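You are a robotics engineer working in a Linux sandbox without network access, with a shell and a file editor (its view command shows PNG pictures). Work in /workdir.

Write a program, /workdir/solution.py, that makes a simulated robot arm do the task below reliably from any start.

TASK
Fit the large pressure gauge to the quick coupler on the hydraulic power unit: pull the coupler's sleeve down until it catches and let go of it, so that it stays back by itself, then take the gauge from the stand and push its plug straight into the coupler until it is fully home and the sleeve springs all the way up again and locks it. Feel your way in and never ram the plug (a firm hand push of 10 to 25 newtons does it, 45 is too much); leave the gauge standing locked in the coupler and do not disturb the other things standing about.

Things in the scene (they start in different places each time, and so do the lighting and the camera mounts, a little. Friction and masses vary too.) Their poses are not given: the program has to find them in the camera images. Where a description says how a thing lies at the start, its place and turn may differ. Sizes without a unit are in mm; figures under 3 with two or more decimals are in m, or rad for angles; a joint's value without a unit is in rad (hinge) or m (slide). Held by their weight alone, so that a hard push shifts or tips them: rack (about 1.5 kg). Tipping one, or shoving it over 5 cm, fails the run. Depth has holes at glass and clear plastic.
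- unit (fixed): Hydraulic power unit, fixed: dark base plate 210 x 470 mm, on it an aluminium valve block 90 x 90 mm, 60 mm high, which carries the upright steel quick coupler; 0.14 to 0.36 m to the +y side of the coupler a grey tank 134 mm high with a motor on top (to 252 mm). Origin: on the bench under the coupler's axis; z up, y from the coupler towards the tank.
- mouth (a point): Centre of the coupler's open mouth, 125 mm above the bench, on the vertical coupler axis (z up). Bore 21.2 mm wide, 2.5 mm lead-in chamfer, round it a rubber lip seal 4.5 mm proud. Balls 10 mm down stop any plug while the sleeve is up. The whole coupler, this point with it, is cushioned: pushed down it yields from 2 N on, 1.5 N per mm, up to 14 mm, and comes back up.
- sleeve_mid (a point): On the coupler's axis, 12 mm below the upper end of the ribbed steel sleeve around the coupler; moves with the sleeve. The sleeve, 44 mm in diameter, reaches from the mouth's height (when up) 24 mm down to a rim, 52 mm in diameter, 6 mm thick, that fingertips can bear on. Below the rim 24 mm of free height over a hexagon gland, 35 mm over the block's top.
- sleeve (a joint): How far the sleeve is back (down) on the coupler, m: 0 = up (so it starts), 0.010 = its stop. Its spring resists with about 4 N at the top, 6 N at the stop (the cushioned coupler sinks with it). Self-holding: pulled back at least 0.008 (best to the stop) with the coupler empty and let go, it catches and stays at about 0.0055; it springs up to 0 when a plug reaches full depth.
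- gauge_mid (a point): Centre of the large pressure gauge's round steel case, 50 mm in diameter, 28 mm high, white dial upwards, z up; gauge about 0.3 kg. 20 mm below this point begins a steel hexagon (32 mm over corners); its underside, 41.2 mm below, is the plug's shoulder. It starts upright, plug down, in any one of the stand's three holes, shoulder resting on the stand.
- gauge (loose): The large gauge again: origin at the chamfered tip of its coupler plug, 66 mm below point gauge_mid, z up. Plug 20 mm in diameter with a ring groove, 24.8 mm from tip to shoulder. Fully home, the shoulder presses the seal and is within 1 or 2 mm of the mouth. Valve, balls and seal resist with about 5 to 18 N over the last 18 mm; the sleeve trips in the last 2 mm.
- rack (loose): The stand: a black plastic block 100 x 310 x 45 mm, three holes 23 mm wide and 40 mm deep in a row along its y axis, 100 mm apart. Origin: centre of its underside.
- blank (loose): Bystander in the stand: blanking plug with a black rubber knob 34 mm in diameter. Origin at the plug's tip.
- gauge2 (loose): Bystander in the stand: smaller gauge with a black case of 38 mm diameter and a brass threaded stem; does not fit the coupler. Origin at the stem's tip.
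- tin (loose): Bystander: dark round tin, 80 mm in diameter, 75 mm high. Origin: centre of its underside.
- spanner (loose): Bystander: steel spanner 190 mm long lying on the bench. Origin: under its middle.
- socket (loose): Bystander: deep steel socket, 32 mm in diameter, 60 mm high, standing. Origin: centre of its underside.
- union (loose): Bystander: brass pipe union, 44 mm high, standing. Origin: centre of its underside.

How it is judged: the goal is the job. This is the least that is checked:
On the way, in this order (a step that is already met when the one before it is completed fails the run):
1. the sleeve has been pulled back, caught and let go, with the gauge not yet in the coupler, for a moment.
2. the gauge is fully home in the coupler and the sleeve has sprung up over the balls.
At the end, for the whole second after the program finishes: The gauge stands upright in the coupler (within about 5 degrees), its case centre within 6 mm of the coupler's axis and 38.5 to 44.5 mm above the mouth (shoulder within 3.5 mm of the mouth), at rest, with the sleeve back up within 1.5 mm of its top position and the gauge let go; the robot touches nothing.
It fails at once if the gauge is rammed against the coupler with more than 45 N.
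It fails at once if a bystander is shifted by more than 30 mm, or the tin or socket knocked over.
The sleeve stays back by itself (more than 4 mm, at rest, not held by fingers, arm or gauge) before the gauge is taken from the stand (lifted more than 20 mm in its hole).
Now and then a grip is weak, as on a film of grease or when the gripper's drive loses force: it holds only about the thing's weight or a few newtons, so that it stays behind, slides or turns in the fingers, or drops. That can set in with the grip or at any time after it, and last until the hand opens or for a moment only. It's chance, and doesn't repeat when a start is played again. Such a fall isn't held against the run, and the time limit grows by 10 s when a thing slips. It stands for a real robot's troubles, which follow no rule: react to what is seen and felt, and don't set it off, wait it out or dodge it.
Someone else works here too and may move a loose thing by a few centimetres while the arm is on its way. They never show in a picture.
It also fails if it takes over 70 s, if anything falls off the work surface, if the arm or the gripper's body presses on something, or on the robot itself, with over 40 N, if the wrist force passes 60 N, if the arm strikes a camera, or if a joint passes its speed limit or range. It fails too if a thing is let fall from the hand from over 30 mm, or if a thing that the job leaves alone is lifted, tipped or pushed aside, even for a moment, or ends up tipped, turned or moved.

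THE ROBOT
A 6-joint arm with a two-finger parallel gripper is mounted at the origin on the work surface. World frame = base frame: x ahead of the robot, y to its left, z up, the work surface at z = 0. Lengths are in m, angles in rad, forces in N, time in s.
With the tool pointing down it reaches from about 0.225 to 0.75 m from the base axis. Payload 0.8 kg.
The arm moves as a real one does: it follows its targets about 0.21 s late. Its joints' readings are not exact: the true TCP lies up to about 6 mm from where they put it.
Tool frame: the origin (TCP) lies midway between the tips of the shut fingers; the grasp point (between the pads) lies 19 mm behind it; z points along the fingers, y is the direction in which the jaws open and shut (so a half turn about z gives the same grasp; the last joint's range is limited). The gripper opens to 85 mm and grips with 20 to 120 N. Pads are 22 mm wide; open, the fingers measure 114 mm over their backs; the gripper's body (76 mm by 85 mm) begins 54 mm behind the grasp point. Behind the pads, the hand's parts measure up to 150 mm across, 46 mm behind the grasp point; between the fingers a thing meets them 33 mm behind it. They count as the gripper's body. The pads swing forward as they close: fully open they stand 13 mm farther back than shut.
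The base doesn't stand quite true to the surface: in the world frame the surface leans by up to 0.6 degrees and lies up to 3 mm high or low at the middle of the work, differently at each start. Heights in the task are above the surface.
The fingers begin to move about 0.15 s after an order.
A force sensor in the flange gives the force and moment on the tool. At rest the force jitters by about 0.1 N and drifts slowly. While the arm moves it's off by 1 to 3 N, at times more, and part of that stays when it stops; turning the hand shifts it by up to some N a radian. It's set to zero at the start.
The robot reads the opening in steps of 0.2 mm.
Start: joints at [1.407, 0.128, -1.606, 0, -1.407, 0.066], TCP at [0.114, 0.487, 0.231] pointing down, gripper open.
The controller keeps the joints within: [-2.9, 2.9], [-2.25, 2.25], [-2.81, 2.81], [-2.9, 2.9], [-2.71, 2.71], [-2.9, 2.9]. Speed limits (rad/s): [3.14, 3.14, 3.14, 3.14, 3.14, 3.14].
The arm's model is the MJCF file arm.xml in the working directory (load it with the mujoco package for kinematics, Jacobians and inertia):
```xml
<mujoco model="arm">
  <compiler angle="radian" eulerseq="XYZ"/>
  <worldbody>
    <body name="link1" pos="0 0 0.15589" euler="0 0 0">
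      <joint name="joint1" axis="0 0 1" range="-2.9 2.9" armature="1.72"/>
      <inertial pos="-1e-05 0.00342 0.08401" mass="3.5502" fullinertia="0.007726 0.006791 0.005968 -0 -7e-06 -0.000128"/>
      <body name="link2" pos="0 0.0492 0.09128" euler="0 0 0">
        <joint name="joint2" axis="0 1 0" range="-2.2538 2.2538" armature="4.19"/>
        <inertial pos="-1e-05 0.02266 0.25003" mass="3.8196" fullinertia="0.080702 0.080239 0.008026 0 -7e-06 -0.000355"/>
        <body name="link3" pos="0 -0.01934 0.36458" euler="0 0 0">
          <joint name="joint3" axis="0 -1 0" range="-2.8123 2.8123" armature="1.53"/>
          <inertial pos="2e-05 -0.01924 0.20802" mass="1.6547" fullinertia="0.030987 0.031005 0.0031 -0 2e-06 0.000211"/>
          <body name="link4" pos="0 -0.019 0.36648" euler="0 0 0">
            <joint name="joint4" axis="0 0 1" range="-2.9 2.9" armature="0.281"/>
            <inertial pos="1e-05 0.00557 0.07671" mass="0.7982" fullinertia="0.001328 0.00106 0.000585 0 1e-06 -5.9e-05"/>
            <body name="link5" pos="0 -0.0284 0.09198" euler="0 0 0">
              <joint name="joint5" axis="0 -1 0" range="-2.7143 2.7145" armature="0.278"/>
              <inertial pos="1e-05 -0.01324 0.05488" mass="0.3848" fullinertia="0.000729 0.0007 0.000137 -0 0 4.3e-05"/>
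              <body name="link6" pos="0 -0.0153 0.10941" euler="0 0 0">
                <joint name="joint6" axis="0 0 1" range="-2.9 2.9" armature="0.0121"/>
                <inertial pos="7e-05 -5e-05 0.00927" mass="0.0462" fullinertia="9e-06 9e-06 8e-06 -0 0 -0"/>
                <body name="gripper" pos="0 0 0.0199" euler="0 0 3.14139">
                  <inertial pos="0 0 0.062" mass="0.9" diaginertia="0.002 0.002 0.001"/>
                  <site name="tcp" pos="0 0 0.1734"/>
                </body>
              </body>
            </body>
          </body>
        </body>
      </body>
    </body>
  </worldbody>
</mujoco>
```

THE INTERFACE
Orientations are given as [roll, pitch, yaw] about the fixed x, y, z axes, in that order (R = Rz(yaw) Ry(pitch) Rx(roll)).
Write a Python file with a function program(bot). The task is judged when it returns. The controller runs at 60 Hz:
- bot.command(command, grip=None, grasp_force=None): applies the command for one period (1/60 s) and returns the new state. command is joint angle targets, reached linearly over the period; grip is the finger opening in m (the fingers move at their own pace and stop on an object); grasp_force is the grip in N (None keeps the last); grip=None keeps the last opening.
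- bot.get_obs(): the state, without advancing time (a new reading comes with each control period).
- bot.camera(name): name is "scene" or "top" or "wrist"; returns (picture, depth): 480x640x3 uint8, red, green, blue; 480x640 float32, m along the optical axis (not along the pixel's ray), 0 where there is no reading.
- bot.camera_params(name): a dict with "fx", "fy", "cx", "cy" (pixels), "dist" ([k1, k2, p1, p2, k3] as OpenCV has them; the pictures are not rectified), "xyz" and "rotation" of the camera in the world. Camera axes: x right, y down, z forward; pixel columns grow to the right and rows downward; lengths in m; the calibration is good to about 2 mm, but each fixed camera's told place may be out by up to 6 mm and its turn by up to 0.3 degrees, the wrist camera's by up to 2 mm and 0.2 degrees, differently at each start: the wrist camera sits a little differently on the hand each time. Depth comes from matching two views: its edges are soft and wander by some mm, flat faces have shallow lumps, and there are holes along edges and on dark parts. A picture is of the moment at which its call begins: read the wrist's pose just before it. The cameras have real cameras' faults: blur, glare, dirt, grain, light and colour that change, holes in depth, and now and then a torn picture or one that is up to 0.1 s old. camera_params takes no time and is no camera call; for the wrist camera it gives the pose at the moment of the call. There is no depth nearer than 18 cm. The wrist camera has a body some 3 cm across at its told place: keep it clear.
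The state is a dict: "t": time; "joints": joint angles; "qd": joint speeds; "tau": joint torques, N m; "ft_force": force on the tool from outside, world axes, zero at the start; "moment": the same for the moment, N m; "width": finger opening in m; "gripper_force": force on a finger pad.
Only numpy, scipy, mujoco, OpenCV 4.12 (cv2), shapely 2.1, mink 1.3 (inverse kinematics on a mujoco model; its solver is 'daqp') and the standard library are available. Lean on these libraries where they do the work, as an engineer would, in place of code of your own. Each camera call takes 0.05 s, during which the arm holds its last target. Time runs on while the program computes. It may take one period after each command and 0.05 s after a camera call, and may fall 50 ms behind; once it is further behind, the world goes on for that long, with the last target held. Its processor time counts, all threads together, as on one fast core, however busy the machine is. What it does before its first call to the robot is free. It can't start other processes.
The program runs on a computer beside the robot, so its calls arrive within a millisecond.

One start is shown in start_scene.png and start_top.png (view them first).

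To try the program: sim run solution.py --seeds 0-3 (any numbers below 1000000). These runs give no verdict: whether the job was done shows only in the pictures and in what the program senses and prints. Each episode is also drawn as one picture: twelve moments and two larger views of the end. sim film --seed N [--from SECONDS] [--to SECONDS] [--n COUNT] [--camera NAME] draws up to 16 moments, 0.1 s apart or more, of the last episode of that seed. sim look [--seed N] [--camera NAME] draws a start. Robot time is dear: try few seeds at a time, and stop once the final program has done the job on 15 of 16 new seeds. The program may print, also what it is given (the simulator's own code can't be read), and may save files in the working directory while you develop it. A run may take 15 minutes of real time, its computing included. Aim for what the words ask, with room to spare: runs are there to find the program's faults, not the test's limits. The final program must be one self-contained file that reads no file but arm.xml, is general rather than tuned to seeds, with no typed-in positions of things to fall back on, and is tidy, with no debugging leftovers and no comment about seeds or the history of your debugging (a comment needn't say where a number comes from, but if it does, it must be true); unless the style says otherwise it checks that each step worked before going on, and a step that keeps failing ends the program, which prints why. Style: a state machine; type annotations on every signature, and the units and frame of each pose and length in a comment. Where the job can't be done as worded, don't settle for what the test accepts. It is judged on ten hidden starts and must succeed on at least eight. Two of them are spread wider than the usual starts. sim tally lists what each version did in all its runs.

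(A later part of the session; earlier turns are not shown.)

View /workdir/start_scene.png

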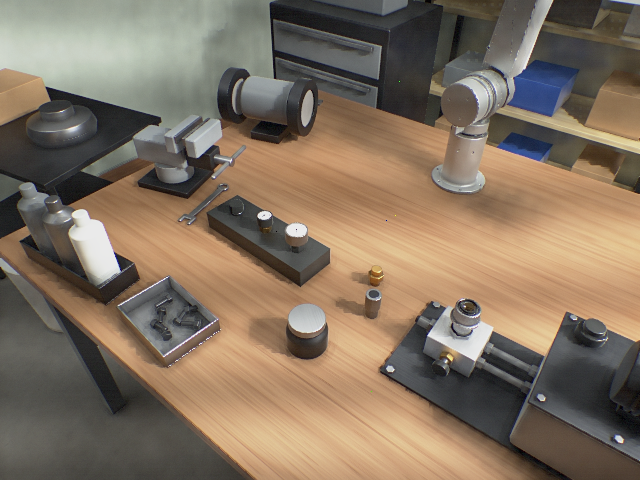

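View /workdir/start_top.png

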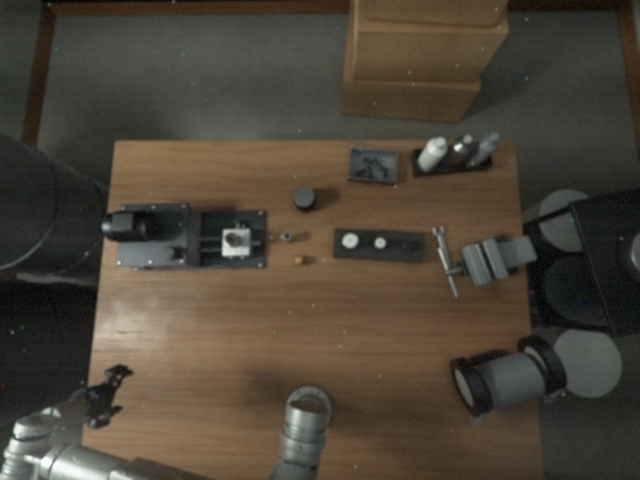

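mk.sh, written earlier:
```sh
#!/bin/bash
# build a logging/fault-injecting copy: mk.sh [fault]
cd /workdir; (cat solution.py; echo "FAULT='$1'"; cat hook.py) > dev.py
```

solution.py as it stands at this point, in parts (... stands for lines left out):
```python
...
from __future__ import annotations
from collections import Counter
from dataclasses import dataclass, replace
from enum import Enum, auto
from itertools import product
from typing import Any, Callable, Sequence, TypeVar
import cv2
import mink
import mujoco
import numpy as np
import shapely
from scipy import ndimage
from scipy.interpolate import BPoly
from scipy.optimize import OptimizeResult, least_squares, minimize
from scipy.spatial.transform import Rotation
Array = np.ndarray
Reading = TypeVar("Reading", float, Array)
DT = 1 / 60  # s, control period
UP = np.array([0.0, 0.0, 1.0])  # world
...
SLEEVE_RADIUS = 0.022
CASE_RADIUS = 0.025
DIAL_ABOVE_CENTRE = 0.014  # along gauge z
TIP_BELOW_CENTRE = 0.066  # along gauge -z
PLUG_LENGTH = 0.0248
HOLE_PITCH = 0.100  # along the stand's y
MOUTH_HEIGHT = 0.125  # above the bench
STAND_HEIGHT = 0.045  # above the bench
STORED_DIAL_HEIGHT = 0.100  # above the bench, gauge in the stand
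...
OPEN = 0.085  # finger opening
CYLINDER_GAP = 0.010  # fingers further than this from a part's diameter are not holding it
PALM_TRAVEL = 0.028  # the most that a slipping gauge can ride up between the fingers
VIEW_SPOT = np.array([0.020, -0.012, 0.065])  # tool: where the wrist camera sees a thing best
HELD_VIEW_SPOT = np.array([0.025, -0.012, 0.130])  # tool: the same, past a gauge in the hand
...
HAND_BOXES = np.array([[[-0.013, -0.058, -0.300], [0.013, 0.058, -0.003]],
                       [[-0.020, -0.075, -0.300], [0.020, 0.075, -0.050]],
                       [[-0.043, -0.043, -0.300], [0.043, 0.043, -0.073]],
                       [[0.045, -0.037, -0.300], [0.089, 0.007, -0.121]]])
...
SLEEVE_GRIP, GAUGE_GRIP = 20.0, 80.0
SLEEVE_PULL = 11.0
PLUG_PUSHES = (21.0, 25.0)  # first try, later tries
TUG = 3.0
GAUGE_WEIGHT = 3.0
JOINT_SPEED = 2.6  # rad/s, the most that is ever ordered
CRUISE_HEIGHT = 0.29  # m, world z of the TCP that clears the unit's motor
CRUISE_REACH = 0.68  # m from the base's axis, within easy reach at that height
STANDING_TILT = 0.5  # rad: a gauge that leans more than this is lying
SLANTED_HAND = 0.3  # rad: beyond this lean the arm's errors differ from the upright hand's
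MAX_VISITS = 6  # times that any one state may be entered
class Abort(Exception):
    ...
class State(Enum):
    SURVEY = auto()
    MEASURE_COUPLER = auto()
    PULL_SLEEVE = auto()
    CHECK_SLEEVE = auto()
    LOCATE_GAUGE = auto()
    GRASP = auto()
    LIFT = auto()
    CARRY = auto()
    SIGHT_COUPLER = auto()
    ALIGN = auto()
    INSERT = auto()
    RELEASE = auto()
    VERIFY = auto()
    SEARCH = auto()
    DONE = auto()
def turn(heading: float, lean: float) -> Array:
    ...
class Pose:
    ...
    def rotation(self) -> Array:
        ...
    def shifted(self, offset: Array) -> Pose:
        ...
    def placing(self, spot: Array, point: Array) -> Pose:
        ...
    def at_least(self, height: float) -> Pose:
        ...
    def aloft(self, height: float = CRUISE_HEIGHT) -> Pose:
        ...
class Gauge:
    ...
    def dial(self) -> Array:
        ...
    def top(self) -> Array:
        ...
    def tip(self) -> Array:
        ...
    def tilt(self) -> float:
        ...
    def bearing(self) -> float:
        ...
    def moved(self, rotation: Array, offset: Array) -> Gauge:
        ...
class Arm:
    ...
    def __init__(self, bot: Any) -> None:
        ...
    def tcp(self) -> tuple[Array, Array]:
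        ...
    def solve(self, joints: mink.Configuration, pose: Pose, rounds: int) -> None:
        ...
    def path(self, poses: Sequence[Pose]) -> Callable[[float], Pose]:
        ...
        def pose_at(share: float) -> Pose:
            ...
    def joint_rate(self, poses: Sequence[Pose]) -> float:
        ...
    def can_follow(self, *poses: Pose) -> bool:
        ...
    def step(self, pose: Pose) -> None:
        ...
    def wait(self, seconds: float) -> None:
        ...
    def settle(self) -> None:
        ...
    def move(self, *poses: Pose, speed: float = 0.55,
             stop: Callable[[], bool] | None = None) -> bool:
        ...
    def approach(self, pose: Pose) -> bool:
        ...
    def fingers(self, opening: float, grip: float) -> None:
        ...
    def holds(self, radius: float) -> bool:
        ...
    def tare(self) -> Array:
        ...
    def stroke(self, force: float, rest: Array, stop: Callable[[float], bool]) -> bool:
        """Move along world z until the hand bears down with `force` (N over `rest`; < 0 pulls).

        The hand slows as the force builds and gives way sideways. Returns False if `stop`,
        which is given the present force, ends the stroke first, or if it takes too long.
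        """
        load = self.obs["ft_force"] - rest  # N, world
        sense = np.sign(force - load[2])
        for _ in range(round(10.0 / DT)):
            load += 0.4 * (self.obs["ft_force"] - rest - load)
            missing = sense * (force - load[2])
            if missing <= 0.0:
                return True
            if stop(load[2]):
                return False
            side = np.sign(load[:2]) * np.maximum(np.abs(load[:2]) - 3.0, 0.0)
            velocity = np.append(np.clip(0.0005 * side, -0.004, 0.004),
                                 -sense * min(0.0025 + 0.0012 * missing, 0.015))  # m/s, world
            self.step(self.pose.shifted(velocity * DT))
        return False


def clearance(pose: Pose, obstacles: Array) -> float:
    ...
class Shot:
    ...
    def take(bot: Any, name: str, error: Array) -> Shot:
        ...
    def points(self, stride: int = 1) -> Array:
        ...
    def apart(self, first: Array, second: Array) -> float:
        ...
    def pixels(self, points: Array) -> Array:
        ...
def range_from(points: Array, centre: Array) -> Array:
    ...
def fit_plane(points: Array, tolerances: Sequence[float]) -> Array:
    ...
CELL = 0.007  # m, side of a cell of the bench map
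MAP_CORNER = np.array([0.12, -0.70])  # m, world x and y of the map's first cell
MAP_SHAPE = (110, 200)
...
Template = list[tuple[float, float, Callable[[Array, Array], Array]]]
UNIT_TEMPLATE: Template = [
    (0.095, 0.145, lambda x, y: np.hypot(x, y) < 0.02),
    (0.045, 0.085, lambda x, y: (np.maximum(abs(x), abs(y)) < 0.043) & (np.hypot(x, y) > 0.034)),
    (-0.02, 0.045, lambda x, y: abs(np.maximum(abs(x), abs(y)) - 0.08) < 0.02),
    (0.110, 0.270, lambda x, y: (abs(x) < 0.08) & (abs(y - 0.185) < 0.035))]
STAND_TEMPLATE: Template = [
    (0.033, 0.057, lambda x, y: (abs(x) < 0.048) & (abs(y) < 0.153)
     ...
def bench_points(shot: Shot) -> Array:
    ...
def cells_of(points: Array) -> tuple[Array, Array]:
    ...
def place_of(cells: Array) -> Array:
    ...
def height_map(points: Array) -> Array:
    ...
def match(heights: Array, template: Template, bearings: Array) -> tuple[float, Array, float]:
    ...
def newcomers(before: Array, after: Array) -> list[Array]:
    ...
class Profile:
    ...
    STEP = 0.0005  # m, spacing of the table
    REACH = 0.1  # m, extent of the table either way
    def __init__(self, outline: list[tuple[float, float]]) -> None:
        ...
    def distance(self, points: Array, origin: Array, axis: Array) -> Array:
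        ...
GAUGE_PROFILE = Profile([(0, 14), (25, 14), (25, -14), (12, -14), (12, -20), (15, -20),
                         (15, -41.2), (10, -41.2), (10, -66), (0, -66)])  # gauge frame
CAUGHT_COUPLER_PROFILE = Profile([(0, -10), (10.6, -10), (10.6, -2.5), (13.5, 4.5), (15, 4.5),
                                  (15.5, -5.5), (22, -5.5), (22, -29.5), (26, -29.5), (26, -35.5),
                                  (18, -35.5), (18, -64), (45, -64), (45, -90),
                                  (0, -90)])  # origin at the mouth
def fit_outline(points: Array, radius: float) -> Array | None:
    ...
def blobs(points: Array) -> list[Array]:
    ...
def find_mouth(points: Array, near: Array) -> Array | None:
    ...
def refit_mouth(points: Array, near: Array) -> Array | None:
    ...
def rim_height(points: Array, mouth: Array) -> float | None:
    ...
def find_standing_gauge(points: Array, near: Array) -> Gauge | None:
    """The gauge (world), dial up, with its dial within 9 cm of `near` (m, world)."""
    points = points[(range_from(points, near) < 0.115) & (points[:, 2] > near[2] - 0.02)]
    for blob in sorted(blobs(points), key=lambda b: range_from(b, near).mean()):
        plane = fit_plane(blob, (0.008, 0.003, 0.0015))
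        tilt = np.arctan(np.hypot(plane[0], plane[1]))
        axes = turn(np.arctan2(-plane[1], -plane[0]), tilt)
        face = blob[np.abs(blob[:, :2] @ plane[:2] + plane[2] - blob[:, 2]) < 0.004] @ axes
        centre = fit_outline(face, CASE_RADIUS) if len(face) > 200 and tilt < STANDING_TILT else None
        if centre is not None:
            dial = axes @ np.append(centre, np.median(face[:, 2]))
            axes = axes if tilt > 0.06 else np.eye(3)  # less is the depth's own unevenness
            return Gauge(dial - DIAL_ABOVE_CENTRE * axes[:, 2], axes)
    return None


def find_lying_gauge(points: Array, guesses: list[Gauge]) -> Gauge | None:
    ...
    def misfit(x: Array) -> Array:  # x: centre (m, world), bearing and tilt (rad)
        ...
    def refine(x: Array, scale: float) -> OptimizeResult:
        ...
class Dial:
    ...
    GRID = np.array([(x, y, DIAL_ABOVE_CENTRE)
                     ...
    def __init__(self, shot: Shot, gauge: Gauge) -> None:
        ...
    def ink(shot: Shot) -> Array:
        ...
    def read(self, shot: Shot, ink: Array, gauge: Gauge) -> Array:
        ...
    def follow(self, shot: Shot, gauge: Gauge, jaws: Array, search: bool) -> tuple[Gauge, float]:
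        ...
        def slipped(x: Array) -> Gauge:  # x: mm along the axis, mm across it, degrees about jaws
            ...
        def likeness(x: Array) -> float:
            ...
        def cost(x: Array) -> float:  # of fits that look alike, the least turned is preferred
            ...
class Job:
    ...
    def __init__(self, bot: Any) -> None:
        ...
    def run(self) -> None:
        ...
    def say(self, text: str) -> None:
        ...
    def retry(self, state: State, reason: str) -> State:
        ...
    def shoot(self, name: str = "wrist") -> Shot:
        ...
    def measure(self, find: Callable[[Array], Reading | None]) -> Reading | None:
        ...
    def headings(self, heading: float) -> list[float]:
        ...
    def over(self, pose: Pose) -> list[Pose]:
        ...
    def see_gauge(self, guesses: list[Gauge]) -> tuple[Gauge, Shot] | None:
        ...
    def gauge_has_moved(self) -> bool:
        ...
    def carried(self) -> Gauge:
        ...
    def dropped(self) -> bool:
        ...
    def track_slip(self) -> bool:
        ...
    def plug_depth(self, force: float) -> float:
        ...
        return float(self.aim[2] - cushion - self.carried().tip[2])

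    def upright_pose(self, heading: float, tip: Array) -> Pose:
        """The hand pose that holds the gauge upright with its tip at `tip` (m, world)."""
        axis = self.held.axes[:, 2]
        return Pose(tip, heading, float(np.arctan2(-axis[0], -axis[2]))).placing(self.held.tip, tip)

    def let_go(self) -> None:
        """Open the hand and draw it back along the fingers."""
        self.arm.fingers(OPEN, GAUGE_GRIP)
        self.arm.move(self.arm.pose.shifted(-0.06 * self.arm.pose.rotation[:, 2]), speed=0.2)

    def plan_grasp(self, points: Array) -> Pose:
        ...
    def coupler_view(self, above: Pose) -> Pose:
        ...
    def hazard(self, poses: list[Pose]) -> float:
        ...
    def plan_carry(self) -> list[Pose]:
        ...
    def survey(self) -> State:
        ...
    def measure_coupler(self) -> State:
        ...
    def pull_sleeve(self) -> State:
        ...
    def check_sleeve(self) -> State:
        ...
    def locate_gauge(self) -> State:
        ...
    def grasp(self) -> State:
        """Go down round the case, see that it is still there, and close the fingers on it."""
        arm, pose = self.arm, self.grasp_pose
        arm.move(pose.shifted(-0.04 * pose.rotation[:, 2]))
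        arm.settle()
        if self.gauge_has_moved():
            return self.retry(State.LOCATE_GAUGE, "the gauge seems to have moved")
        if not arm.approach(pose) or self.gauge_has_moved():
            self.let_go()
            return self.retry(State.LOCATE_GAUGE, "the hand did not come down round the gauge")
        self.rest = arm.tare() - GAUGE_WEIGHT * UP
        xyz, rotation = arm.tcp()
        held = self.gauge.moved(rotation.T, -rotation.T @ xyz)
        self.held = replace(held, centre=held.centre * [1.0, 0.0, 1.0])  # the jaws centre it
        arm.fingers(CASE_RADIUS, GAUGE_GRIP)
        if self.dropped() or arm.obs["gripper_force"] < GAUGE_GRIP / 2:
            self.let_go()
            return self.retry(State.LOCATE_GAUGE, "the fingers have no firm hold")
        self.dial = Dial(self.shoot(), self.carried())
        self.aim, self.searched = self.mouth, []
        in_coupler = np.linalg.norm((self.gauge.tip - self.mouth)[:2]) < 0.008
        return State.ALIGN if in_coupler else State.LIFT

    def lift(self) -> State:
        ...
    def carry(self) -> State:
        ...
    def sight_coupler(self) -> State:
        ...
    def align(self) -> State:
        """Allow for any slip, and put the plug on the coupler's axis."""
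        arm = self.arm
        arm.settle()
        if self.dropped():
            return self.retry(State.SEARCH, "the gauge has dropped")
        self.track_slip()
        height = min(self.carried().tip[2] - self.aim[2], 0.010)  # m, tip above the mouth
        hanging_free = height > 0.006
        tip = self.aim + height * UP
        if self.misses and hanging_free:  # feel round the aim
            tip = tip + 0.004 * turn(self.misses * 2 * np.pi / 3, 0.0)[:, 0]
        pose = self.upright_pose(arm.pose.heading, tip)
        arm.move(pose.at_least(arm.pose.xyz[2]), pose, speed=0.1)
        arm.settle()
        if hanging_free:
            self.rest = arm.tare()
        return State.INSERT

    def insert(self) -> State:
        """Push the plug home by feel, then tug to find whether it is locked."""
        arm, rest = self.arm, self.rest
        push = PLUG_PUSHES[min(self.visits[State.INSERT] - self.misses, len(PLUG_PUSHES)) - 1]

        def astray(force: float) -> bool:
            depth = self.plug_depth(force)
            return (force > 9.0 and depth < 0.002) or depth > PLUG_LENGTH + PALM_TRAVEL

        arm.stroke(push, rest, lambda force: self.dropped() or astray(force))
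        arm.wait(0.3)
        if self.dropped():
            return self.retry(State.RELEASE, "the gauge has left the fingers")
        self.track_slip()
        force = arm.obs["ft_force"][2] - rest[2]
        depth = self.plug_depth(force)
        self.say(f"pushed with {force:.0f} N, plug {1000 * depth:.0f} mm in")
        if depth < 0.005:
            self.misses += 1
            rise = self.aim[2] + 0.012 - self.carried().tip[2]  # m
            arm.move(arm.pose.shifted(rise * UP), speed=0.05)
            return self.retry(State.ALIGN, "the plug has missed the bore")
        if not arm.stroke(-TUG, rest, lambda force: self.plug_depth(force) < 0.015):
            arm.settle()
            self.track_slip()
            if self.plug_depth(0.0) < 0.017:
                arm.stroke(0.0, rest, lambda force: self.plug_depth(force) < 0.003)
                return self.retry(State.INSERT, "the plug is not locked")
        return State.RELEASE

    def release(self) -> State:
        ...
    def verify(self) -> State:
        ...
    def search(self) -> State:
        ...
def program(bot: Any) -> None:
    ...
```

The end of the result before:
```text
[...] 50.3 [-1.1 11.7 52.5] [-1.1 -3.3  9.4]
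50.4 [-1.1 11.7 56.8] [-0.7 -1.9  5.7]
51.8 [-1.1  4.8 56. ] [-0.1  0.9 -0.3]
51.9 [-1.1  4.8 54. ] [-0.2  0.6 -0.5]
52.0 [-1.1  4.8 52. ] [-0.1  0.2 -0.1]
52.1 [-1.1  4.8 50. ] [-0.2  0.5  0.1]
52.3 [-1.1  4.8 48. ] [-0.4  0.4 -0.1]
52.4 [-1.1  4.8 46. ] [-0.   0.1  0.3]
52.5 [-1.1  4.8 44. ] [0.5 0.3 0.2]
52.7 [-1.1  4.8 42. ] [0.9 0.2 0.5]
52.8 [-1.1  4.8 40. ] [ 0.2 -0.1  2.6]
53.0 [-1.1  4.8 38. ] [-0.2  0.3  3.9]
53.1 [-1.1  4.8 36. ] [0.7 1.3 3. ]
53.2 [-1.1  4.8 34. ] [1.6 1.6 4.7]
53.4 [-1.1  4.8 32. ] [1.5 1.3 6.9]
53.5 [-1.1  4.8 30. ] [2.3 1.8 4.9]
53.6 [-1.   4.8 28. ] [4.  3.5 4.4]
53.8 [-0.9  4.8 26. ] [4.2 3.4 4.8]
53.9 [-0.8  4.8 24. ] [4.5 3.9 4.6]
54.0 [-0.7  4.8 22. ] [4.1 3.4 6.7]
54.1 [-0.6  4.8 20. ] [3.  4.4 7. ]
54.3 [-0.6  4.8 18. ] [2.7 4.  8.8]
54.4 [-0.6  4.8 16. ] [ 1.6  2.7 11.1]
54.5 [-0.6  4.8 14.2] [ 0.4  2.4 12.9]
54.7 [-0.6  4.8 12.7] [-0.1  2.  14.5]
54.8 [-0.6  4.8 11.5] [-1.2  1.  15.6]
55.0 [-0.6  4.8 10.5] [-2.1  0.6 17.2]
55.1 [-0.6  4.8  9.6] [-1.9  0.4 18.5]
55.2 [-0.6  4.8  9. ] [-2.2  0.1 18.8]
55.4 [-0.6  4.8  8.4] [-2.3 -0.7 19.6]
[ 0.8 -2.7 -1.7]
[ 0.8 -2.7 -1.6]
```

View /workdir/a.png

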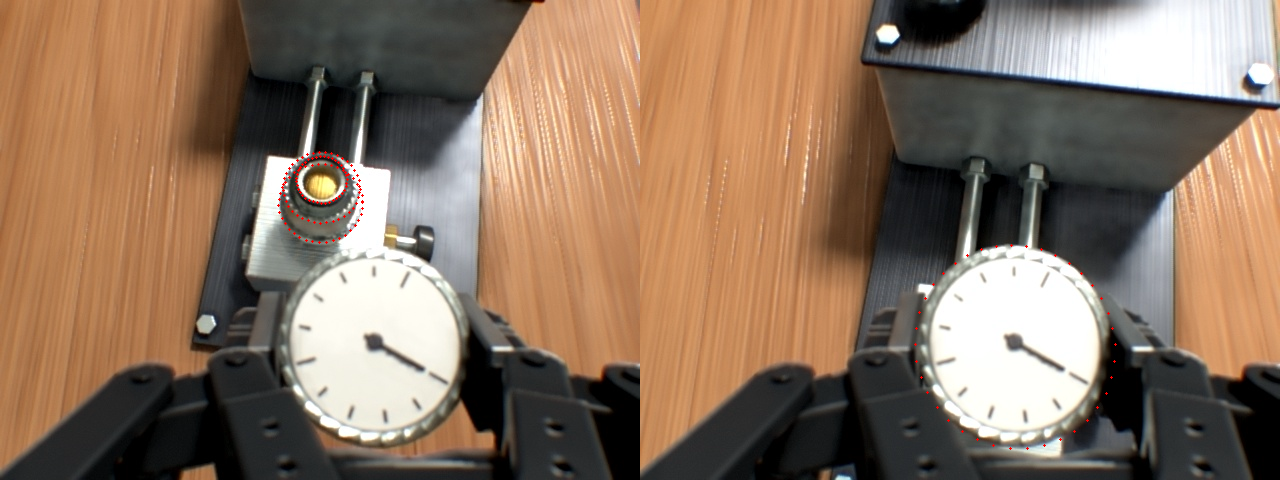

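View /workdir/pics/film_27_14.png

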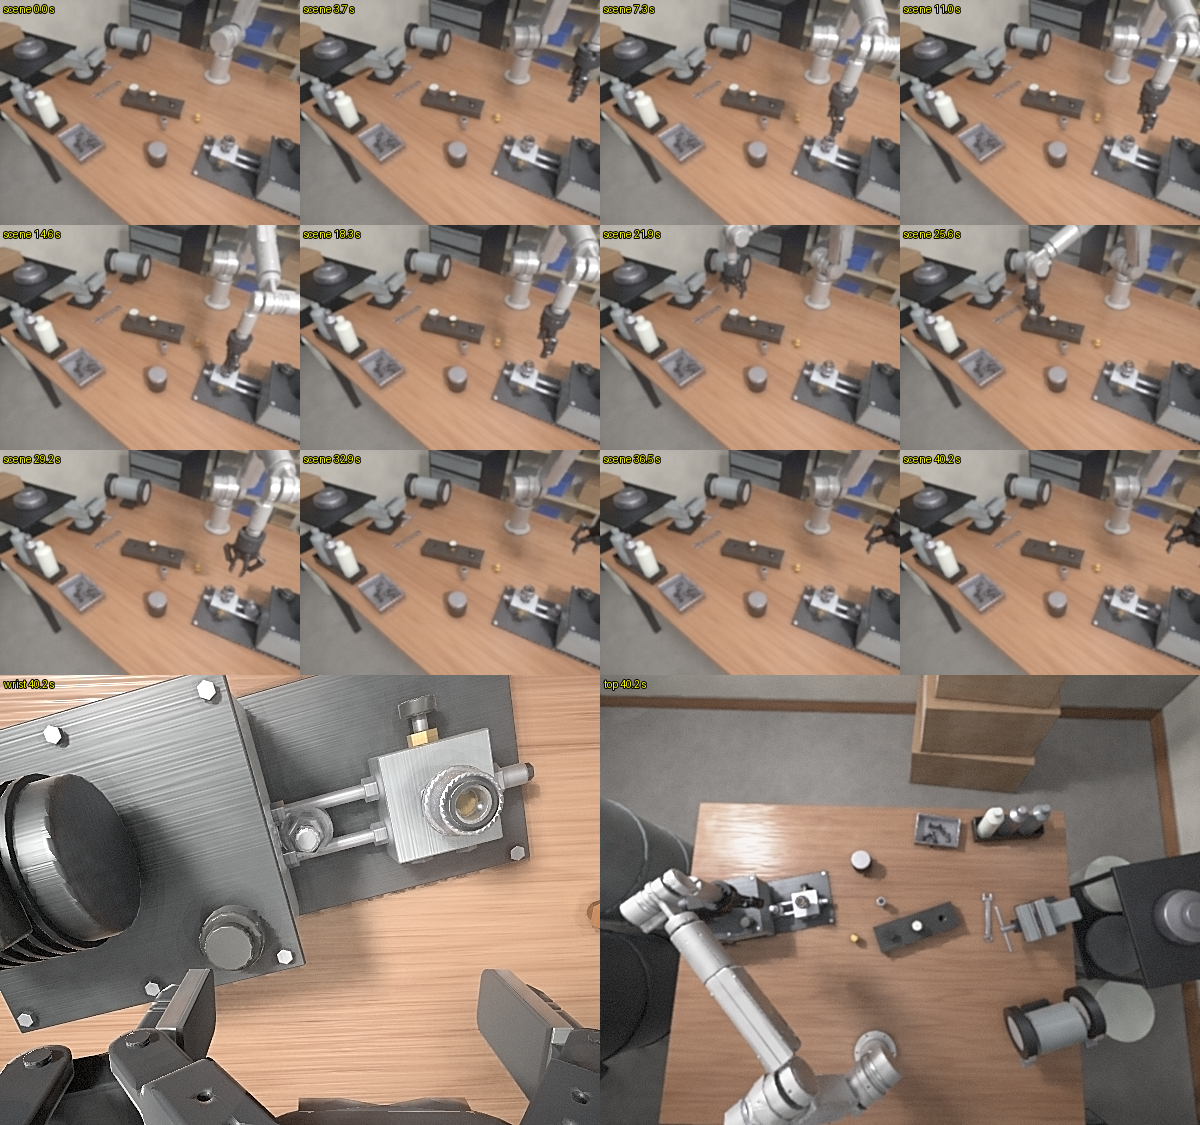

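```bash
cd /workdir; python - <<'E'
s=open('solution.py').read()
def R(a,b):
    global s
    assert s.count(a)==1,(s.count(a),a)
    s=s.replace(a,b)
R('''        centre = fit_outline(face, CASE_RADIUS) if len(face) > 200 and tilt < STANDING_TILT else None
''','''        if len(face) < 200 or tilt > STANDING_TILT:
            continue
        centre = fit_outline(face, CASE_RADIUS)
''')
R("np.abs(load[:2]) - 3.0, 0.0)","np.abs(load[:2]) - 2.5, 0.0)")
R("np.clip(0.0005 * side","np.clip(0.0007 * side")
R('''        hanging_free = height > 0.006
        tip = self.aim + height * UP
        if self.misses and hanging_free:  # feel round the aim
            tip = tip + 0.004 * turn(self.misses * 2 * np.pi / 3, 0.0)[:, 0]
        pose = self.upright_pose(arm.pose.heading, tip)
''','''        pose = self.upright_pose(arm.pose.heading, self.aim + height * UP)
''')
R("        if hanging_free:\n","        if height > 0.006:  # the plug hangs free\n")
R('''        force = arm.obs["ft_force"][2] - rest[2]
        depth = self.plug_depth(force)
        self.say(f"pushed with {force:.0f} N, plug {1000 * depth:.0f} mm in")
        if depth < 0.005:
            self.misses += 1
''','''        load = arm.obs["ft_force"] - rest  # N, world
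        depth = self.plug_depth(load[2])
        self.say(f"pushed with {load[2]:.0f} N, plug {1000 * depth:.0f} mm in")
        if depth < 0.005:
            self.correct_aim(load)
''')
R('''    def let_go(self)''','''    def correct_aim(self, load: Array) -> None:
        """After a miss, follow the chamfer's side `load` (N, world), or else feel round."""
        self.misses += 1
        side = load * [1.0, 1.0, 0.0]
        if np.linalg.norm(side) > 2.5:
            self.aim = self.aim + 0.0025 * side / np.linalg.norm(side)
        else:
            self.aim = self.aim + 0.003 * self.misses * turn(2.4 * self.misses, 0.0)[:, 0]

    def let_go(self)''')
R("self.aim, self.searched = self.mouth, []","self.aim, self.searched = self.mouth, []")
open('solution.py','w').write(s)
E
sed -n '/^class Job/,$p' solution.py; ./mk.sh drop; sim run dev.py --seeds 13; sim run solution.py --seeds 100-103
```

```text
class Job:
    """The state machine: each state is a method that checks its work and names the next."""

    def __init__(self, bot: Any) -> None:
        self.bot = bot
        self.arm = Arm(bot)
        self.visits: Counter[State] = Counter()
        self.camera_error = np.zeros(3)  # m, tool: error of the wrist camera's told place
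        self.bench = np.zeros(MAP_SHAPE)  # m above the bench: height map, less the gauge
        self.tall = np.zeros((0, 3))  # m, world: points of the tall things standing about
        self.room = np.zeros(MAP_SHAPE)  # m: each cell's distance from the nearest bystander
        self.mouth = np.zeros(3)  # m, world
        self.rim_up = 0.0  # m above the valve block: the rim with the sleeve up
        self.sighting = np.zeros(3)  # m, world: where the top of the gauge is expected
        self.fallen = False  # whether the gauge may be lying on its side
        self.gauge = Gauge(np.zeros(3), np.eye(3))  # world: as last seen out of the hand
        self.grasp_pose = self.arm.pose
        self.held = self.gauge  # tool: the gauge in the hand
        self.dial: Dial | None = None
        self.aim = np.zeros(3)  # m, world: the mouth as seen from the inserting hand
        self.rest = np.zeros(3)  # N, world: the force reading with the gauge hanging free
        self.doubted = np.full(3, np.inf)  # m, world: where the gauge last seemed to have moved
        self.searched: list[Array] = []  # m, world: places where the gauge was sought in vain
        self.misses = 0  # times the plug has come down beside the bore

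    def run(self) -> None:
        """Step through the states until the job is done or one of them keeps failing."""
        state = State.SURVEY
        try:
            while state is not State.DONE:
                self.visits[state] += 1
                if self.visits[state] > MAX_VISITS:
                    raise Abort(f"this step has been tried {MAX_VISITS} times")
                state = getattr(self, state.name.lower())()
            self.say("done: the gauge stands locked in the coupler")
        except Abort as reason:
            self.say(f"giving up in {state.name}: {reason}")

    def say(self, text: str) -> None:
        """Print `text` with the time."""
        print(f"[{self.arm.obs['t']:5.1f} s] {text}")

    def retry(self, state: State, reason: str) -> State:
        """Say what went wrong and go on with `state`."""
        self.say(f"{reason}; going to {state.name}")
        return state

    # Looking

    def shoot(self, name: str = "wrist") -> Shot:
        """Take a picture, the wrist camera's with its place corrected."""
        error = self.arm.pose.rotation @ self.camera_error if name == "wrist" else np.zeros(3)
        return Shot.take(self.bot, name, error)

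    def measure(self, find: Callable[[Array], Reading | None]) -> Reading | None:
        """What `find` makes of the wrist camera's points (m), once two pictures agree on it."""
        self.arm.settle()
        results: list[Reading] = []
        for _ in range(5):
            result = find(self.shoot().points())
            if result is None:
                continue
            for earlier in results:
                if np.linalg.norm(result - earlier) < 0.001:
                    return (result + earlier) / 2
            results.append(result)
        return None

    def headings(self, heading: float) -> list[float]:
        """`heading` (rad, world) and its equivalents, the nearest to the hand's first."""
        return sorted(heading + 2 * np.pi * np.arange(-1, 2),
                      key=lambda h: abs(h - self.arm.pose.heading))[:2]

    def over(self, pose: Pose) -> list[Pose]:
        """Control points of a path to `pose` that rises over what is in between."""
        start = self.arm.pose
        lift = min(0.5 * np.linalg.norm((pose.xyz - start.xyz)[:2]), 0.08)  # m
        height = min(max(start.xyz[2], pose.xyz[2]) + lift, CRUISE_HEIGHT)
        return [start.aloft(height), pose.aloft(height), pose]

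    def see_gauge(self, guesses: list[Gauge]) -> tuple[Gauge, Shot] | None:
        """The gauge (world) standing at the sighting, or lying about like one of `guesses`."""
        self.arm.settle()
        for _ in range(3):
            shot = self.shoot()
            points = shot.points()
            gauge = find_standing_gauge(points, self.sighting)
            if gauge is None and guesses:
                gauge = find_lying_gauge(points, guesses)
            if gauge is not None:
                return gauge, shot
        return None

    def gauge_has_moved(self) -> bool:
        """Whether the dial is off its measured place, unless a second measurement upheld that."""
        if np.linalg.norm(self.doubted - self.gauge.centre) < 0.002:
            return False
        for _ in range(2):
            shot = self.shoot()
            seen, likeness = self.dial.follow(shot, self.gauge, self.arm.pose.rotation[:, 1], False)
            if likeness > 0.4 and shot.apart(seen.dial, self.gauge.dial) < 14:  # about 4 mm
                return False
        self.doubted = self.gauge.centre
        return True

    # The gauge in the hand

    def carried(self) -> Gauge:
        """The held gauge in the world."""
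        xyz, rotation = self.arm.tcp()
        return self.held.moved(rotation, xyz)

    def dropped(self) -> bool:
        """Whether the gauge has left the fingers."""
        return not self.arm.holds(CASE_RADIUS)

    def track_slip(self) -> bool:
        """Update the gauge's place in the hand from its dial; True if it has slipped."""
        xyz, rotation = self.arm.tcp()
        expected = self.carried()
        for search in (False, True, True):
            shot = self.shoot()
            seen, likeness = self.dial.follow(shot, expected, rotation[:, 1], search)
            # Changing light alone makes the dial seem to move by up to these amounts.
            if (likeness > 0.65 and shot.apart(seen.dial, expected.dial) < 3.5
                    and np.linalg.norm(seen.dial - expected.dial) < 0.002):
                return False
            if likeness > 0.6 and search:
                self.held = seen.moved(rotation.T, -rotation.T @ xyz)
                moved = np.linalg.norm(seen.tip - expected.tip)  # m
                self.say(f"the gauge has slipped {1000 * moved:.0f} mm in the hand")
                return True
        self.say("the dial cannot be made out; going by feel")
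        return False

    def plug_depth(self, force: float) -> float:
        """How far (m) the plug is in the coupler, whose cushion yields to `force` (N)."""
        cushion = np.clip((force - 2.0) / 1500.0, 0.0, 0.014)
        return float(self.aim[2] - cushion - self.carried().tip[2])

    def upright_pose(self, heading: float, tip: Array) -> Pose:
        """The hand pose that holds the gauge upright with its tip at `tip` (m, world)."""
        axis = self.held.axes[:, 2]
        return Pose(tip, heading, float(np.arctan2(-axis[0], -axis[2]))).placing(self.held.tip, tip)

    def correct_aim(self, load: Array) -> None:
        """After a miss, follow the chamfer's side `load` (N, world), or else feel round."""
        self.misses += 1
        side = load * [1.0, 1.0, 0.0]
        if np.linalg.norm(side) > 2.5:
            self.aim = self.aim + 0.0025 * side / np.linalg.norm(side)
        else:
            self.aim = self.aim + 0.003 * self.misses * turn(2.4 * self.misses, 0.0)[:, 0]

    def let_go(self) -> None:
        """Open the hand and draw it back along the fingers."""
        self.arm.fingers(OPEN, GAUGE_GRIP)
        self.arm.move(self.arm.pose.shifted(-0.06 * self.arm.pose.rotation[:, 2]), speed=0.2)

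    def plan_grasp(self, points: Array) -> Pose:
        """A reachable grasp of the case with room for the hand among `points` (m, world)."""
        gauge, hand = self.gauge, self.arm.pose
        obstacles = np.vstack([points, self.tall])
        obstacles = obstacles[range_from(obstacles, gauge.centre) < 0.25]
        from_gauge = GAUGE_PROFILE.distance(obstacles, gauge.centre, gauge.axes[:, 2])
        obstacles = obstacles[from_gauge > 0.008]
        if gauge.tilt == 0.0:
            turns = [(hand.heading + change, 0.0) for change in np.radians(np.arange(-90, 91, 15))]
        else:
            leans = [gauge.tilt] if gauge.tilt < STANDING_TILT else np.radians([40, 30, 20, 10, 0])
            turns = list(product(self.headings(gauge.bearing), leans))
        # m, tool: the centre of the case in the hand
        spot = np.array([0.0, 0.0, -0.025 if gauge.tilt < STANDING_TILT else -0.020])
        options = [Pose(gauge.centre, *angles).placing(spot, gauge.centre) for angles in turns]
        rated = [(min(clearance(pose, obstacles), 0.015), pose) for pose in options]
        rated.sort(key=lambda r: 0.002 * abs(r[1].heading - hand.heading) - 0.01 * r[1].lean - r[0])
        for room, pose in rated:
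            view = pose.placing(VIEW_SPOT, gauge.dial)
            if room > 0.002 and self.arm.can_follow(view) and self.arm.can_follow(pose):
                return pose
        raise Abort("the hand cannot get at the gauge where it is")

    def coupler_view(self, above: Pose) -> Pose:
        """Where a hand that holds the gauge at `above`, leaning, can see the coupler past it."""
        return above.placing(HELD_VIEW_SPOT, self.mouth).at_least(above.xyz[2] - 0.015)

    def hazard(self, poses: list[Pose]) -> float:
        """Length of a path (m), weighted where a falling gauge would land badly."""
        pose_at = self.arm.path(poses)
        track = np.array([pose_at(share).xyz for share in np.linspace(0.0, 1.0, 25)])
        near_things = np.exp(-(self.room[cells_of(track[1:])] / 0.08) ** 2)
        near_base = np.hypot(track[1:, 0], track[1:, 1]) < 0.29
        lengths = np.linalg.norm(np.diff(track, axis=0), axis=1)
        return float(lengths @ (1.0 + 10.0 * near_things + 10.0 * near_base))

    def plan_carry(self) -> list[Pose]:
        """A path to above the coupler that keeps the gauge over free bench where it can."""
        start = self.arm.pose
        bulges = [np.array([-length, 0.0, 0.0]) for length in (0.0, 0.12, 0.24, 0.36)]  # m, world
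        for change in sorted(np.radians(np.arange(-180, 181, 20)), key=abs):
            end = self.upright_pose(start.heading + change, self.mouth + 0.04 * UP)
            later = [end.shifted(-0.08 * UP)]
            if abs(end.lean) > SLANTED_HAND:
                later.append(self.coupler_view(end))
            if not all(clearance(pose, self.tall) > 0.015 and self.arm.can_follow(end, end, pose)
                       for pose in later):
                continue
            paths = [[start.shifted(first).at_least(end.xyz[2]), end.shifted(second), end]
                     for first, second in product(bulges, repeat=2)]
            for path in (min(paths, key=self.hazard), paths[0]):
                if self.arm.can_follow(*path):
                    return path
        raise Abort("the arm cannot hold the gauge upright over the coupler")

    # States

    def survey(self) -> State:
        """Find the coupler and the tallest thing in the stand with the fixed cameras."""
        points = np.vstack([bench_points(self.shoot(name)) for name in ("top", "scene")])
        self.bench = height_map(points)
        unit_score, unit, _ = match(self.bench, UNIT_TEMPLATE, np.radians(range(-180, 180, 15)))
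        stand_score, stand, bearing = match(self.bench, STAND_TEMPLATE,
                                            np.radians(range(0, 180, 5)))
        if unit_score < 0.6 or stand_score < 0.45:
            return self.retry(State.SURVEY, "the unit or the stand is not to be seen")
        along = turn(bearing, 0.0)[:2, 1]
        holes = [stand + index * HOLE_PITCH * along for index in (-1, 0, 1)]
        dial_high = points[np.abs(points[:, 2] - STORED_DIAL_HEIGHT) < 0.009]
        hole = max(holes, key=lambda place: np.sum(range_from(dial_high, place) < 0.035))
        self.mouth = np.append(unit, MOUTH_HEIGHT)
        self.sighting = np.append(hole, STORED_DIAL_HEIGHT)

        places = place_of(np.argwhere(np.ones(MAP_SHAPE)))
        self.bench[range_from(places, hole).reshape(MAP_SHAPE) < 0.045] = STAND_HEIGHT
        heights = ndimage.median_filter(np.nan_to_num(self.bench), 3).ravel()
        self.tall = np.column_stack([places, heights])[
            (heights > 0.11) & (range_from(places, unit) > 0.05)]
        taken = (heights > 0.025) & (range_from(places, unit) > 0.09)
        self.room = ndimage.distance_transform_edt(~taken.reshape(MAP_SHAPE)) * CELL
        return State.MEASURE_COUPLER

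    def measure_coupler(self) -> State:
        """See the coupler from opposite sides, which also reveals the wrist camera's error."""
        outwards = float(np.arctan2(self.mouth[1], self.mouth[0]))
        self.arm.move(self.arm.pose.aloft())
        views, rims = [], []
        for heading in (outwards + np.pi / 2, outwards - np.pi / 2):
            pose = Pose(self.mouth, heading).placing(VIEW_SPOT, self.mouth)
            self.arm.move(*([pose] if views else [pose.aloft()] * 3 + [pose]))
            mouth = self.measure(lambda points: find_mouth(points, self.mouth))
            rim = None if mouth is None else self.measure(lambda points: rim_height(points, mouth))
            if rim is None:
                return self.retry(State.MEASURE_COUPLER, "the coupler cannot be made out")
            self.mouth = mouth
            views.append(mouth)
            rims.append(rim)
        self.mouth, self.rim_up = np.mean(views, axis=0), float(np.mean(rims))
        self.camera_error = self.arm.pose.rotation.T @ (views[1] - self.mouth)
        return State.PULL_SLEEVE

    def pull_sleeve(self) -> State:
        """Take the sleeve just above its rim, pull it to its stop, ease off and let go."""
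        arm, wide = self.arm, 2 * SLEEVE_RADIUS + 0.022  # m, finger opening
        above = replace(arm.pose, xyz=self.mouth + 0.012 * UP)
        arm.opening = wide
        arm.move(above)
        if not arm.approach(above.shifted(-0.032 * UP)):
            return self.retry(State.PULL_SLEEVE, "the fingers met something on their way down")
        start, rest = arm.pose.xyz[2], arm.tare()
        arm.fingers(SLEEVE_RADIUS, SLEEVE_GRIP)
        if arm.holds(SLEEVE_RADIUS):
            arm.stroke(SLEEVE_PULL, rest, lambda _: arm.tcp()[0][2] < start - 0.028)
            arm.move(arm.pose.shifted(0.005 * UP))
        arm.fingers(wide, SLEEVE_GRIP)
        arm.move(above, speed=0.2)
        arm.opening = OPEN
        return State.CHECK_SLEEVE

    def check_sleeve(self) -> State:
        """See that the sleeve stays back by itself."""
        self.arm.move(self.arm.pose.placing(VIEW_SPOT, self.mouth))
        rim = self.measure(lambda points: rim_height(points, self.mouth))
        if rim is None:
            return self.retry(State.CHECK_SLEEVE, "the sleeve cannot be made out")
        if self.rim_up - rim < 0.004:
            return self.retry(State.PULL_SLEEVE, "the sleeve has not caught")
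        self.say(f"the sleeve stays {1000 * (self.rim_up - rim):.1f} mm back")
        return State.LOCATE_GAUGE

    def locate_gauge(self) -> State:
        """Find the gauge from above, choose a grasp, and measure it from the way in."""
        arm = self.arm
        outwards = np.arctan2(self.sighting[1], self.sighting[0])
        heading = float(np.clip(arm.pose.heading, outwards - 1.6, outwards + 1.6))
        spot = VIEW_SPOT + [0.0, 0.0, 0.055]  # m, tool
        view = Pose(self.sighting, heading).placing(spot, self.sighting).at_least(0.2)
        arm.move(*self.over(view))
        guesses = [Gauge(self.sighting - CASE_RADIUS * UP, turn(bearing, 1.3))
                   for bearing in np.radians(np.arange(0, 360, 45)) if self.fallen]
        seen = self.see_gauge(guesses)
        if seen is None:
            self.searched.append(self.sighting)
            return self.retry(State.SEARCH, "the gauge is not where it was expected")
        self.gauge, shot = seen
        grasp = self.plan_grasp(shot.points(4))
        self.sighting = self.gauge.top
        arm.move(grasp.placing(VIEW_SPOT, self.gauge.dial).at_least(self.gauge.centre[2] + 0.08))
        seen = self.see_gauge([self.gauge] if self.fallen else [])
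        if seen is None or np.linalg.norm(seen[0].dial - self.gauge.dial) > 0.012:
            return self.retry(State.LOCATE_GAUGE, "the gauge has moved")
        gauge, shot = seen
        if self.gauge.tilt > 0.0 and gauge.tilt > 0.0:
            spot = grasp.rotation.T @ (self.gauge.centre - grasp.xyz)
            heading = self.headings(gauge.bearing)[0]
            self.grasp_pose = replace(grasp, heading=heading).placing(spot, gauge.centre)
        else:
            self.grasp_pose = grasp.shifted(gauge.centre - self.gauge.centre)
        self.gauge, self.dial = gauge, Dial(shot, gauge)
        return State.GRASP

    def grasp(self) -> State:
        """Go down round the case, see that it is still there, and close the fingers on it."""
        arm, pose = self.arm, self.grasp_pose
        arm.move(pose.shifted(-0.04 * pose.rotation[:, 2]))
        arm.settle()
        if self.gauge_has_moved():
            return self.retry(State.LOCATE_GAUGE, "the gauge seems to have moved")
        if not arm.approach(pose) or self.gauge_has_moved():
            self.let_go()
            return self.retry(State.LOCATE_GAUGE, "the hand did not come down round the gauge")
        self.rest = arm.tare() - GAUGE_WEIGHT * UP
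        xyz, rotation = arm.tcp()
        held = self.gauge.moved(rotation.T, -rotation.T @ xyz)
        self.held = replace(held, centre=held.centre * [1.0, 0.0, 1.0])  # the jaws centre it
        arm.fingers(CASE_RADIUS, GAUGE_GRIP)
        if self.dropped() or arm.obs["gripper_force"] < GAUGE_GRIP / 2:
            self.let_go()
            return self.retry(State.LOCATE_GAUGE, "the fingers have no firm hold")
        self.dial = Dial(self.shoot(), self.carried())
        self.aim, self.searched = self.mouth, []
        in_coupler = np.linalg.norm((self.gauge.tip - self.mouth)[:2]) < 0.008
        return State.ALIGN if in_coupler else State.LIFT

    def lift(self) -> State:
        """Raise the gauge a little and see that it comes along."""
        arm = self.arm
        arm.move(arm.pose.shifted(0.012 * UP), speed=0.06)
        arm.settle()
        if self.dropped() or self.track_slip():
            sunk = max(0.0, self.carried().centre[2] - self.gauge.centre[2])
            arm.move(arm.pose.shifted(-sunk * UP), speed=0.06)
            arm.settle()
            self.let_go()
            return self.retry(State.LOCATE_GAUGE, "the gauge slipped as it was lifted")
        return State.CARRY

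    def carry(self) -> State:
        """Lift the gauge clear and bring it upright above the coupler."""
        arm = self.arm
        rise = self.mouth[2] + 0.02 + TIP_BELOW_CENTRE - self.carried().centre[2]  # m
        if not (arm.move(arm.pose.shifted(max(rise, 0.0) * UP), speed=0.3, stop=self.dropped)
                and arm.move(*self.plan_carry(), speed=0.5, stop=self.dropped)):
            return self.retry(State.SEARCH, "the gauge has dropped")
        return State.SIGHT_COUPLER if abs(arm.pose.lean) > SLANTED_HAND else State.ALIGN

    def sight_coupler(self) -> State:
        """Measure the coupler anew from the slanted posture that a lying gauge calls for."""
        above = self.arm.pose
        self.arm.move(self.coupler_view(above), speed=0.3)
        mouth = self.measure(lambda points: refit_mouth(points, self.mouth))
        if mouth is None:
            self.say("the coupler cannot be made out from here; going by feel")
        else:
            self.aim = mouth
        self.arm.move(above, speed=0.3)
        return State.ALIGN

    def align(self) -> State:
        """Allow for any slip, and put the plug on the coupler's axis."""
        arm = self.arm
        arm.settle()
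        if self.dropped():
            return self.retry(State.SEARCH, "the gauge has dropped")
        self.track_slip()
        height = min(self.carried().tip[2] - self.aim[2], 0.010)  # m, tip above the mouth
        pose = self.upright_pose(arm.pose.heading, self.aim + height * UP)
        arm.move(pose.at_least(arm.pose.xyz[2]), pose, speed=0.1)
        arm.settle()
        if height > 0.006:  # the plug hangs free
            self.rest = arm.tare()
        return State.INSERT

    def insert(self) -> State:
        """Push the plug home by feel, then tug to find whether it is locked."""
        arm, rest = self.arm, self.rest
        push = PLUG_PUSHES[min(self.visits[State.INSERT] - self.misses, len(PLUG_PUSHES)) - 1]

        def astray(force: float) -> bool:
            depth = self.plug_depth(force)
            return (force > 9.0 and depth < 0.002) or depth > PLUG_LENGTH + PALM_TRAVEL

        arm.stroke(push, rest, lambda force: self.dropped() or astray(force))
        arm.wait(0.3)
        if self.dropped():
            return self.retry(State.RELEASE, "the gauge has left the fingers")
        self.track_slip()
        load = arm.obs["ft_force"] - rest  # N, world
        depth = self.plug_depth(load[2])
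        self.say(f"pushed with {load[2]:.0f} N, plug {1000 * depth:.0f} mm in")
        if depth < 0.005:
            self.correct_aim(load)
            rise = self.aim[2] + 0.012 - self.carried().tip[2]  # m
            arm.move(arm.pose.shifted(rise * UP), speed=0.05)
            return self.retry(State.ALIGN, "the plug has missed the bore")
        if not arm.stroke(-TUG, rest, lambda force: self.plug_depth(force) < 0.015):
            arm.settle()
            self.track_slip()
            if self.plug_depth(0.0) < 0.017:
                arm.stroke(0.0, rest, lambda force: self.plug_depth(force) < 0.003)
                return self.retry(State.INSERT, "the plug is not locked")
        return State.RELEASE

    def release(self) -> State:
        """Let go and take the hand away."""
        self.let_go()
        return State.VERIFY

    def verify(self) -> State:
        """See that the gauge stands home in the coupler and that the sleeve is up."""
        # m, world: the dial of a gauge that is fully home
        home = self.mouth + UP * (TIP_BELOW_CENTRE + DIAL_ABOVE_CENTRE - PLUG_LENGTH)
        outwards = np.arctan2(home[1], home[0])
        heading = float(np.clip(self.arm.pose.heading, outwards - 2.4, outwards + 2.4))
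        self.sighting = home
        self.arm.move(Pose(home, heading).placing(VIEW_SPOT + [-0.008, 0.0, 0.01], home))
        seen = self.see_gauge([])
        if seen is None:
            return self.retry(State.SEARCH, "the gauge is not in the coupler")
        rim = self.measure(lambda points: rim_height(points, self.mouth))
        proud = seen[0].dial[2] - home[2]  # m
        if proud > 0.005 or (rim is not None and self.rim_up - rim > 0.003):
            self.sighting = seen[0].top
            return self.retry(State.LOCATE_GAUGE, "the gauge is not locked")
        if rim is None:
            return self.retry(State.VERIFY, "the sleeve cannot be made out")
        self.say(f"shoulder {1000 * proud:.1f} mm above the mouth, "
                 f"rim {1000 * (self.rim_up - rim):.1f} mm below where it started")
        return State.DONE

    def search(self) -> State:
        """Look for a gauge that has fallen or gone, by what is new on the bench."""
        arm = self.arm
        lost_at = arm.tcp()[0]
        arm.opening = OPEN
        arm.move(replace(arm.pose, lean=0.0).aloft())
        arm.settle()
        points = np.vstack([bench_points(self.shoot(name)) for name in ("top", "scene", "wrist")])
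        tops = [top for top in newcomers(self.bench, height_map(points[points[:, 2] < 0.215]))
                if all(np.linalg.norm(top - place) > 0.025 for place in self.searched)]
        if not tops:
            return self.retry(State.SEARCH, "the gauge is not to be seen")
        self.sighting = min(tops, key=lambda top: np.linalg.norm((top - lost_at)[:2]))
        self.fallen = True
        return State.LOCATE_GAUGE


def program(bot: Any) -> None:
    """Entry point."""
    Job(bot).run()
seed 13: ran (32.32 s, 0.96 s of it while the program computed)
  peaks (forces smoothed over 0.04 s; joint_speed as a share of its limit): {'wrist_N': 12.68, 'joint_speed': 0.67}
  printed:
    [ 18.1 s] the sleeve stays 6.2 mm back
       seen off [3. 0. 5.]
       seen off [-0.  0. -0.]
    [ 28.0 s] the gauge has dropped; going to SEARCH
       seen off [-10. -23.   4.]
    [ 30.8 s] giving up in LOCATE_GAUGE: the hand cannot get at the gauge where it is
    survey@0.0 measure_coupler@0.9 pull_sleeve@11.5 check_sleeve@17.1 locate_gauge@18.2 grasp@21.6 lift@24.9 carry@25.7 search@28.0 locate_gauge@29.3 
    mouth [0.6501 0.2987 0.1297] aim [0. 0. 0.] cam [ 1.4  0.6 -0.2] gauge [ 0.246 -0.098  0.033] 1.29 3.0 grasp -1.14 0.0
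seed 13 drawn, picture: /workdir/pics/film_28_13.png
1 run
seed 100: ran (42.7 s, 1.07 s of it while the program computed)
  peaks (forces smoothed over 0.04 s; joint_speed as a share of its limit): {'wrist_N': 18.23, 'joint_speed': 0.67}
  printed:
    [ 18.4 s] the sleeve stays 6.3 mm back
    [ 37.1 s] pushed with 22 N, plug 24 mm in
    [ 41.3 s] shoulder 1.0 mm above the mouth, rim 1.5 mm below where it started
    [ 41.3 s] done: the gauge stands locked in the coupler
seed 101: ran (39.33 s, 0.94 s of it while the program computed)
  peaks (forces smoothed over 0.04 s; joint_speed as a share of its limit): {'wrist_N': 18.71, 'joint_speed': 0.67}
  printed:
    [ 17.4 s] the sleeve stays 6.1 mm back
    [ 33.8 s] pushed with 22 N, plug 24 mm in
    [ 37.9 s] shoulder 0.7 mm above the mouth, rim 0.8 mm below where it started
    [ 37.9 s] done: the gauge stands locked in the coupler
seed 102: ran (40.14 s, 1.04 s of it while the program computed)
  peaks (forces smoothed over 0.04 s; joint_speed as a share of its limit): {'wrist_N': 19.48, 'joint_speed': 0.67}
  printed:
    [ 17.8 s] the sleeve stays 6.2 mm back
    [ 34.5 s] pushed with 22 N, plug 24 mm in
    [ 38.7 s] shoulder 1.1 mm above the mouth, rim 1.0 mm below where it started
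    [ 38.7 s] done: the gauge stands locked in the coupler
seed 103: ran (38.68 s, 1.04 s of it while the program computed)
  peaks (forces smoothed over 0.04 s; joint_speed as a share of its limit): {'wrist_N': 18.94, 'joint_speed': 0.67}
  printed:
    [ 17.2 s] the sleeve stays 6.1 mm back
    [ 33.1 s] pushed with 22 N, plug 25 mm in
    [ 37.3 s] shoulder 0.7 mm above the mouth, rim 0.4 mm below where it started
    [ 37.3 s] done: the gauge stands locked in the coupler
seed 100 drawn, picture: /workdir/pics/film_32_100.png
seed 101 drawn, picture: /workdir/pics/film_32_101.png
seed 102 drawn, picture: /workdir/pics/film_32_102.png
seed 103 drawn, picture: /workdir/pics/film_32_103.png
4 run
```

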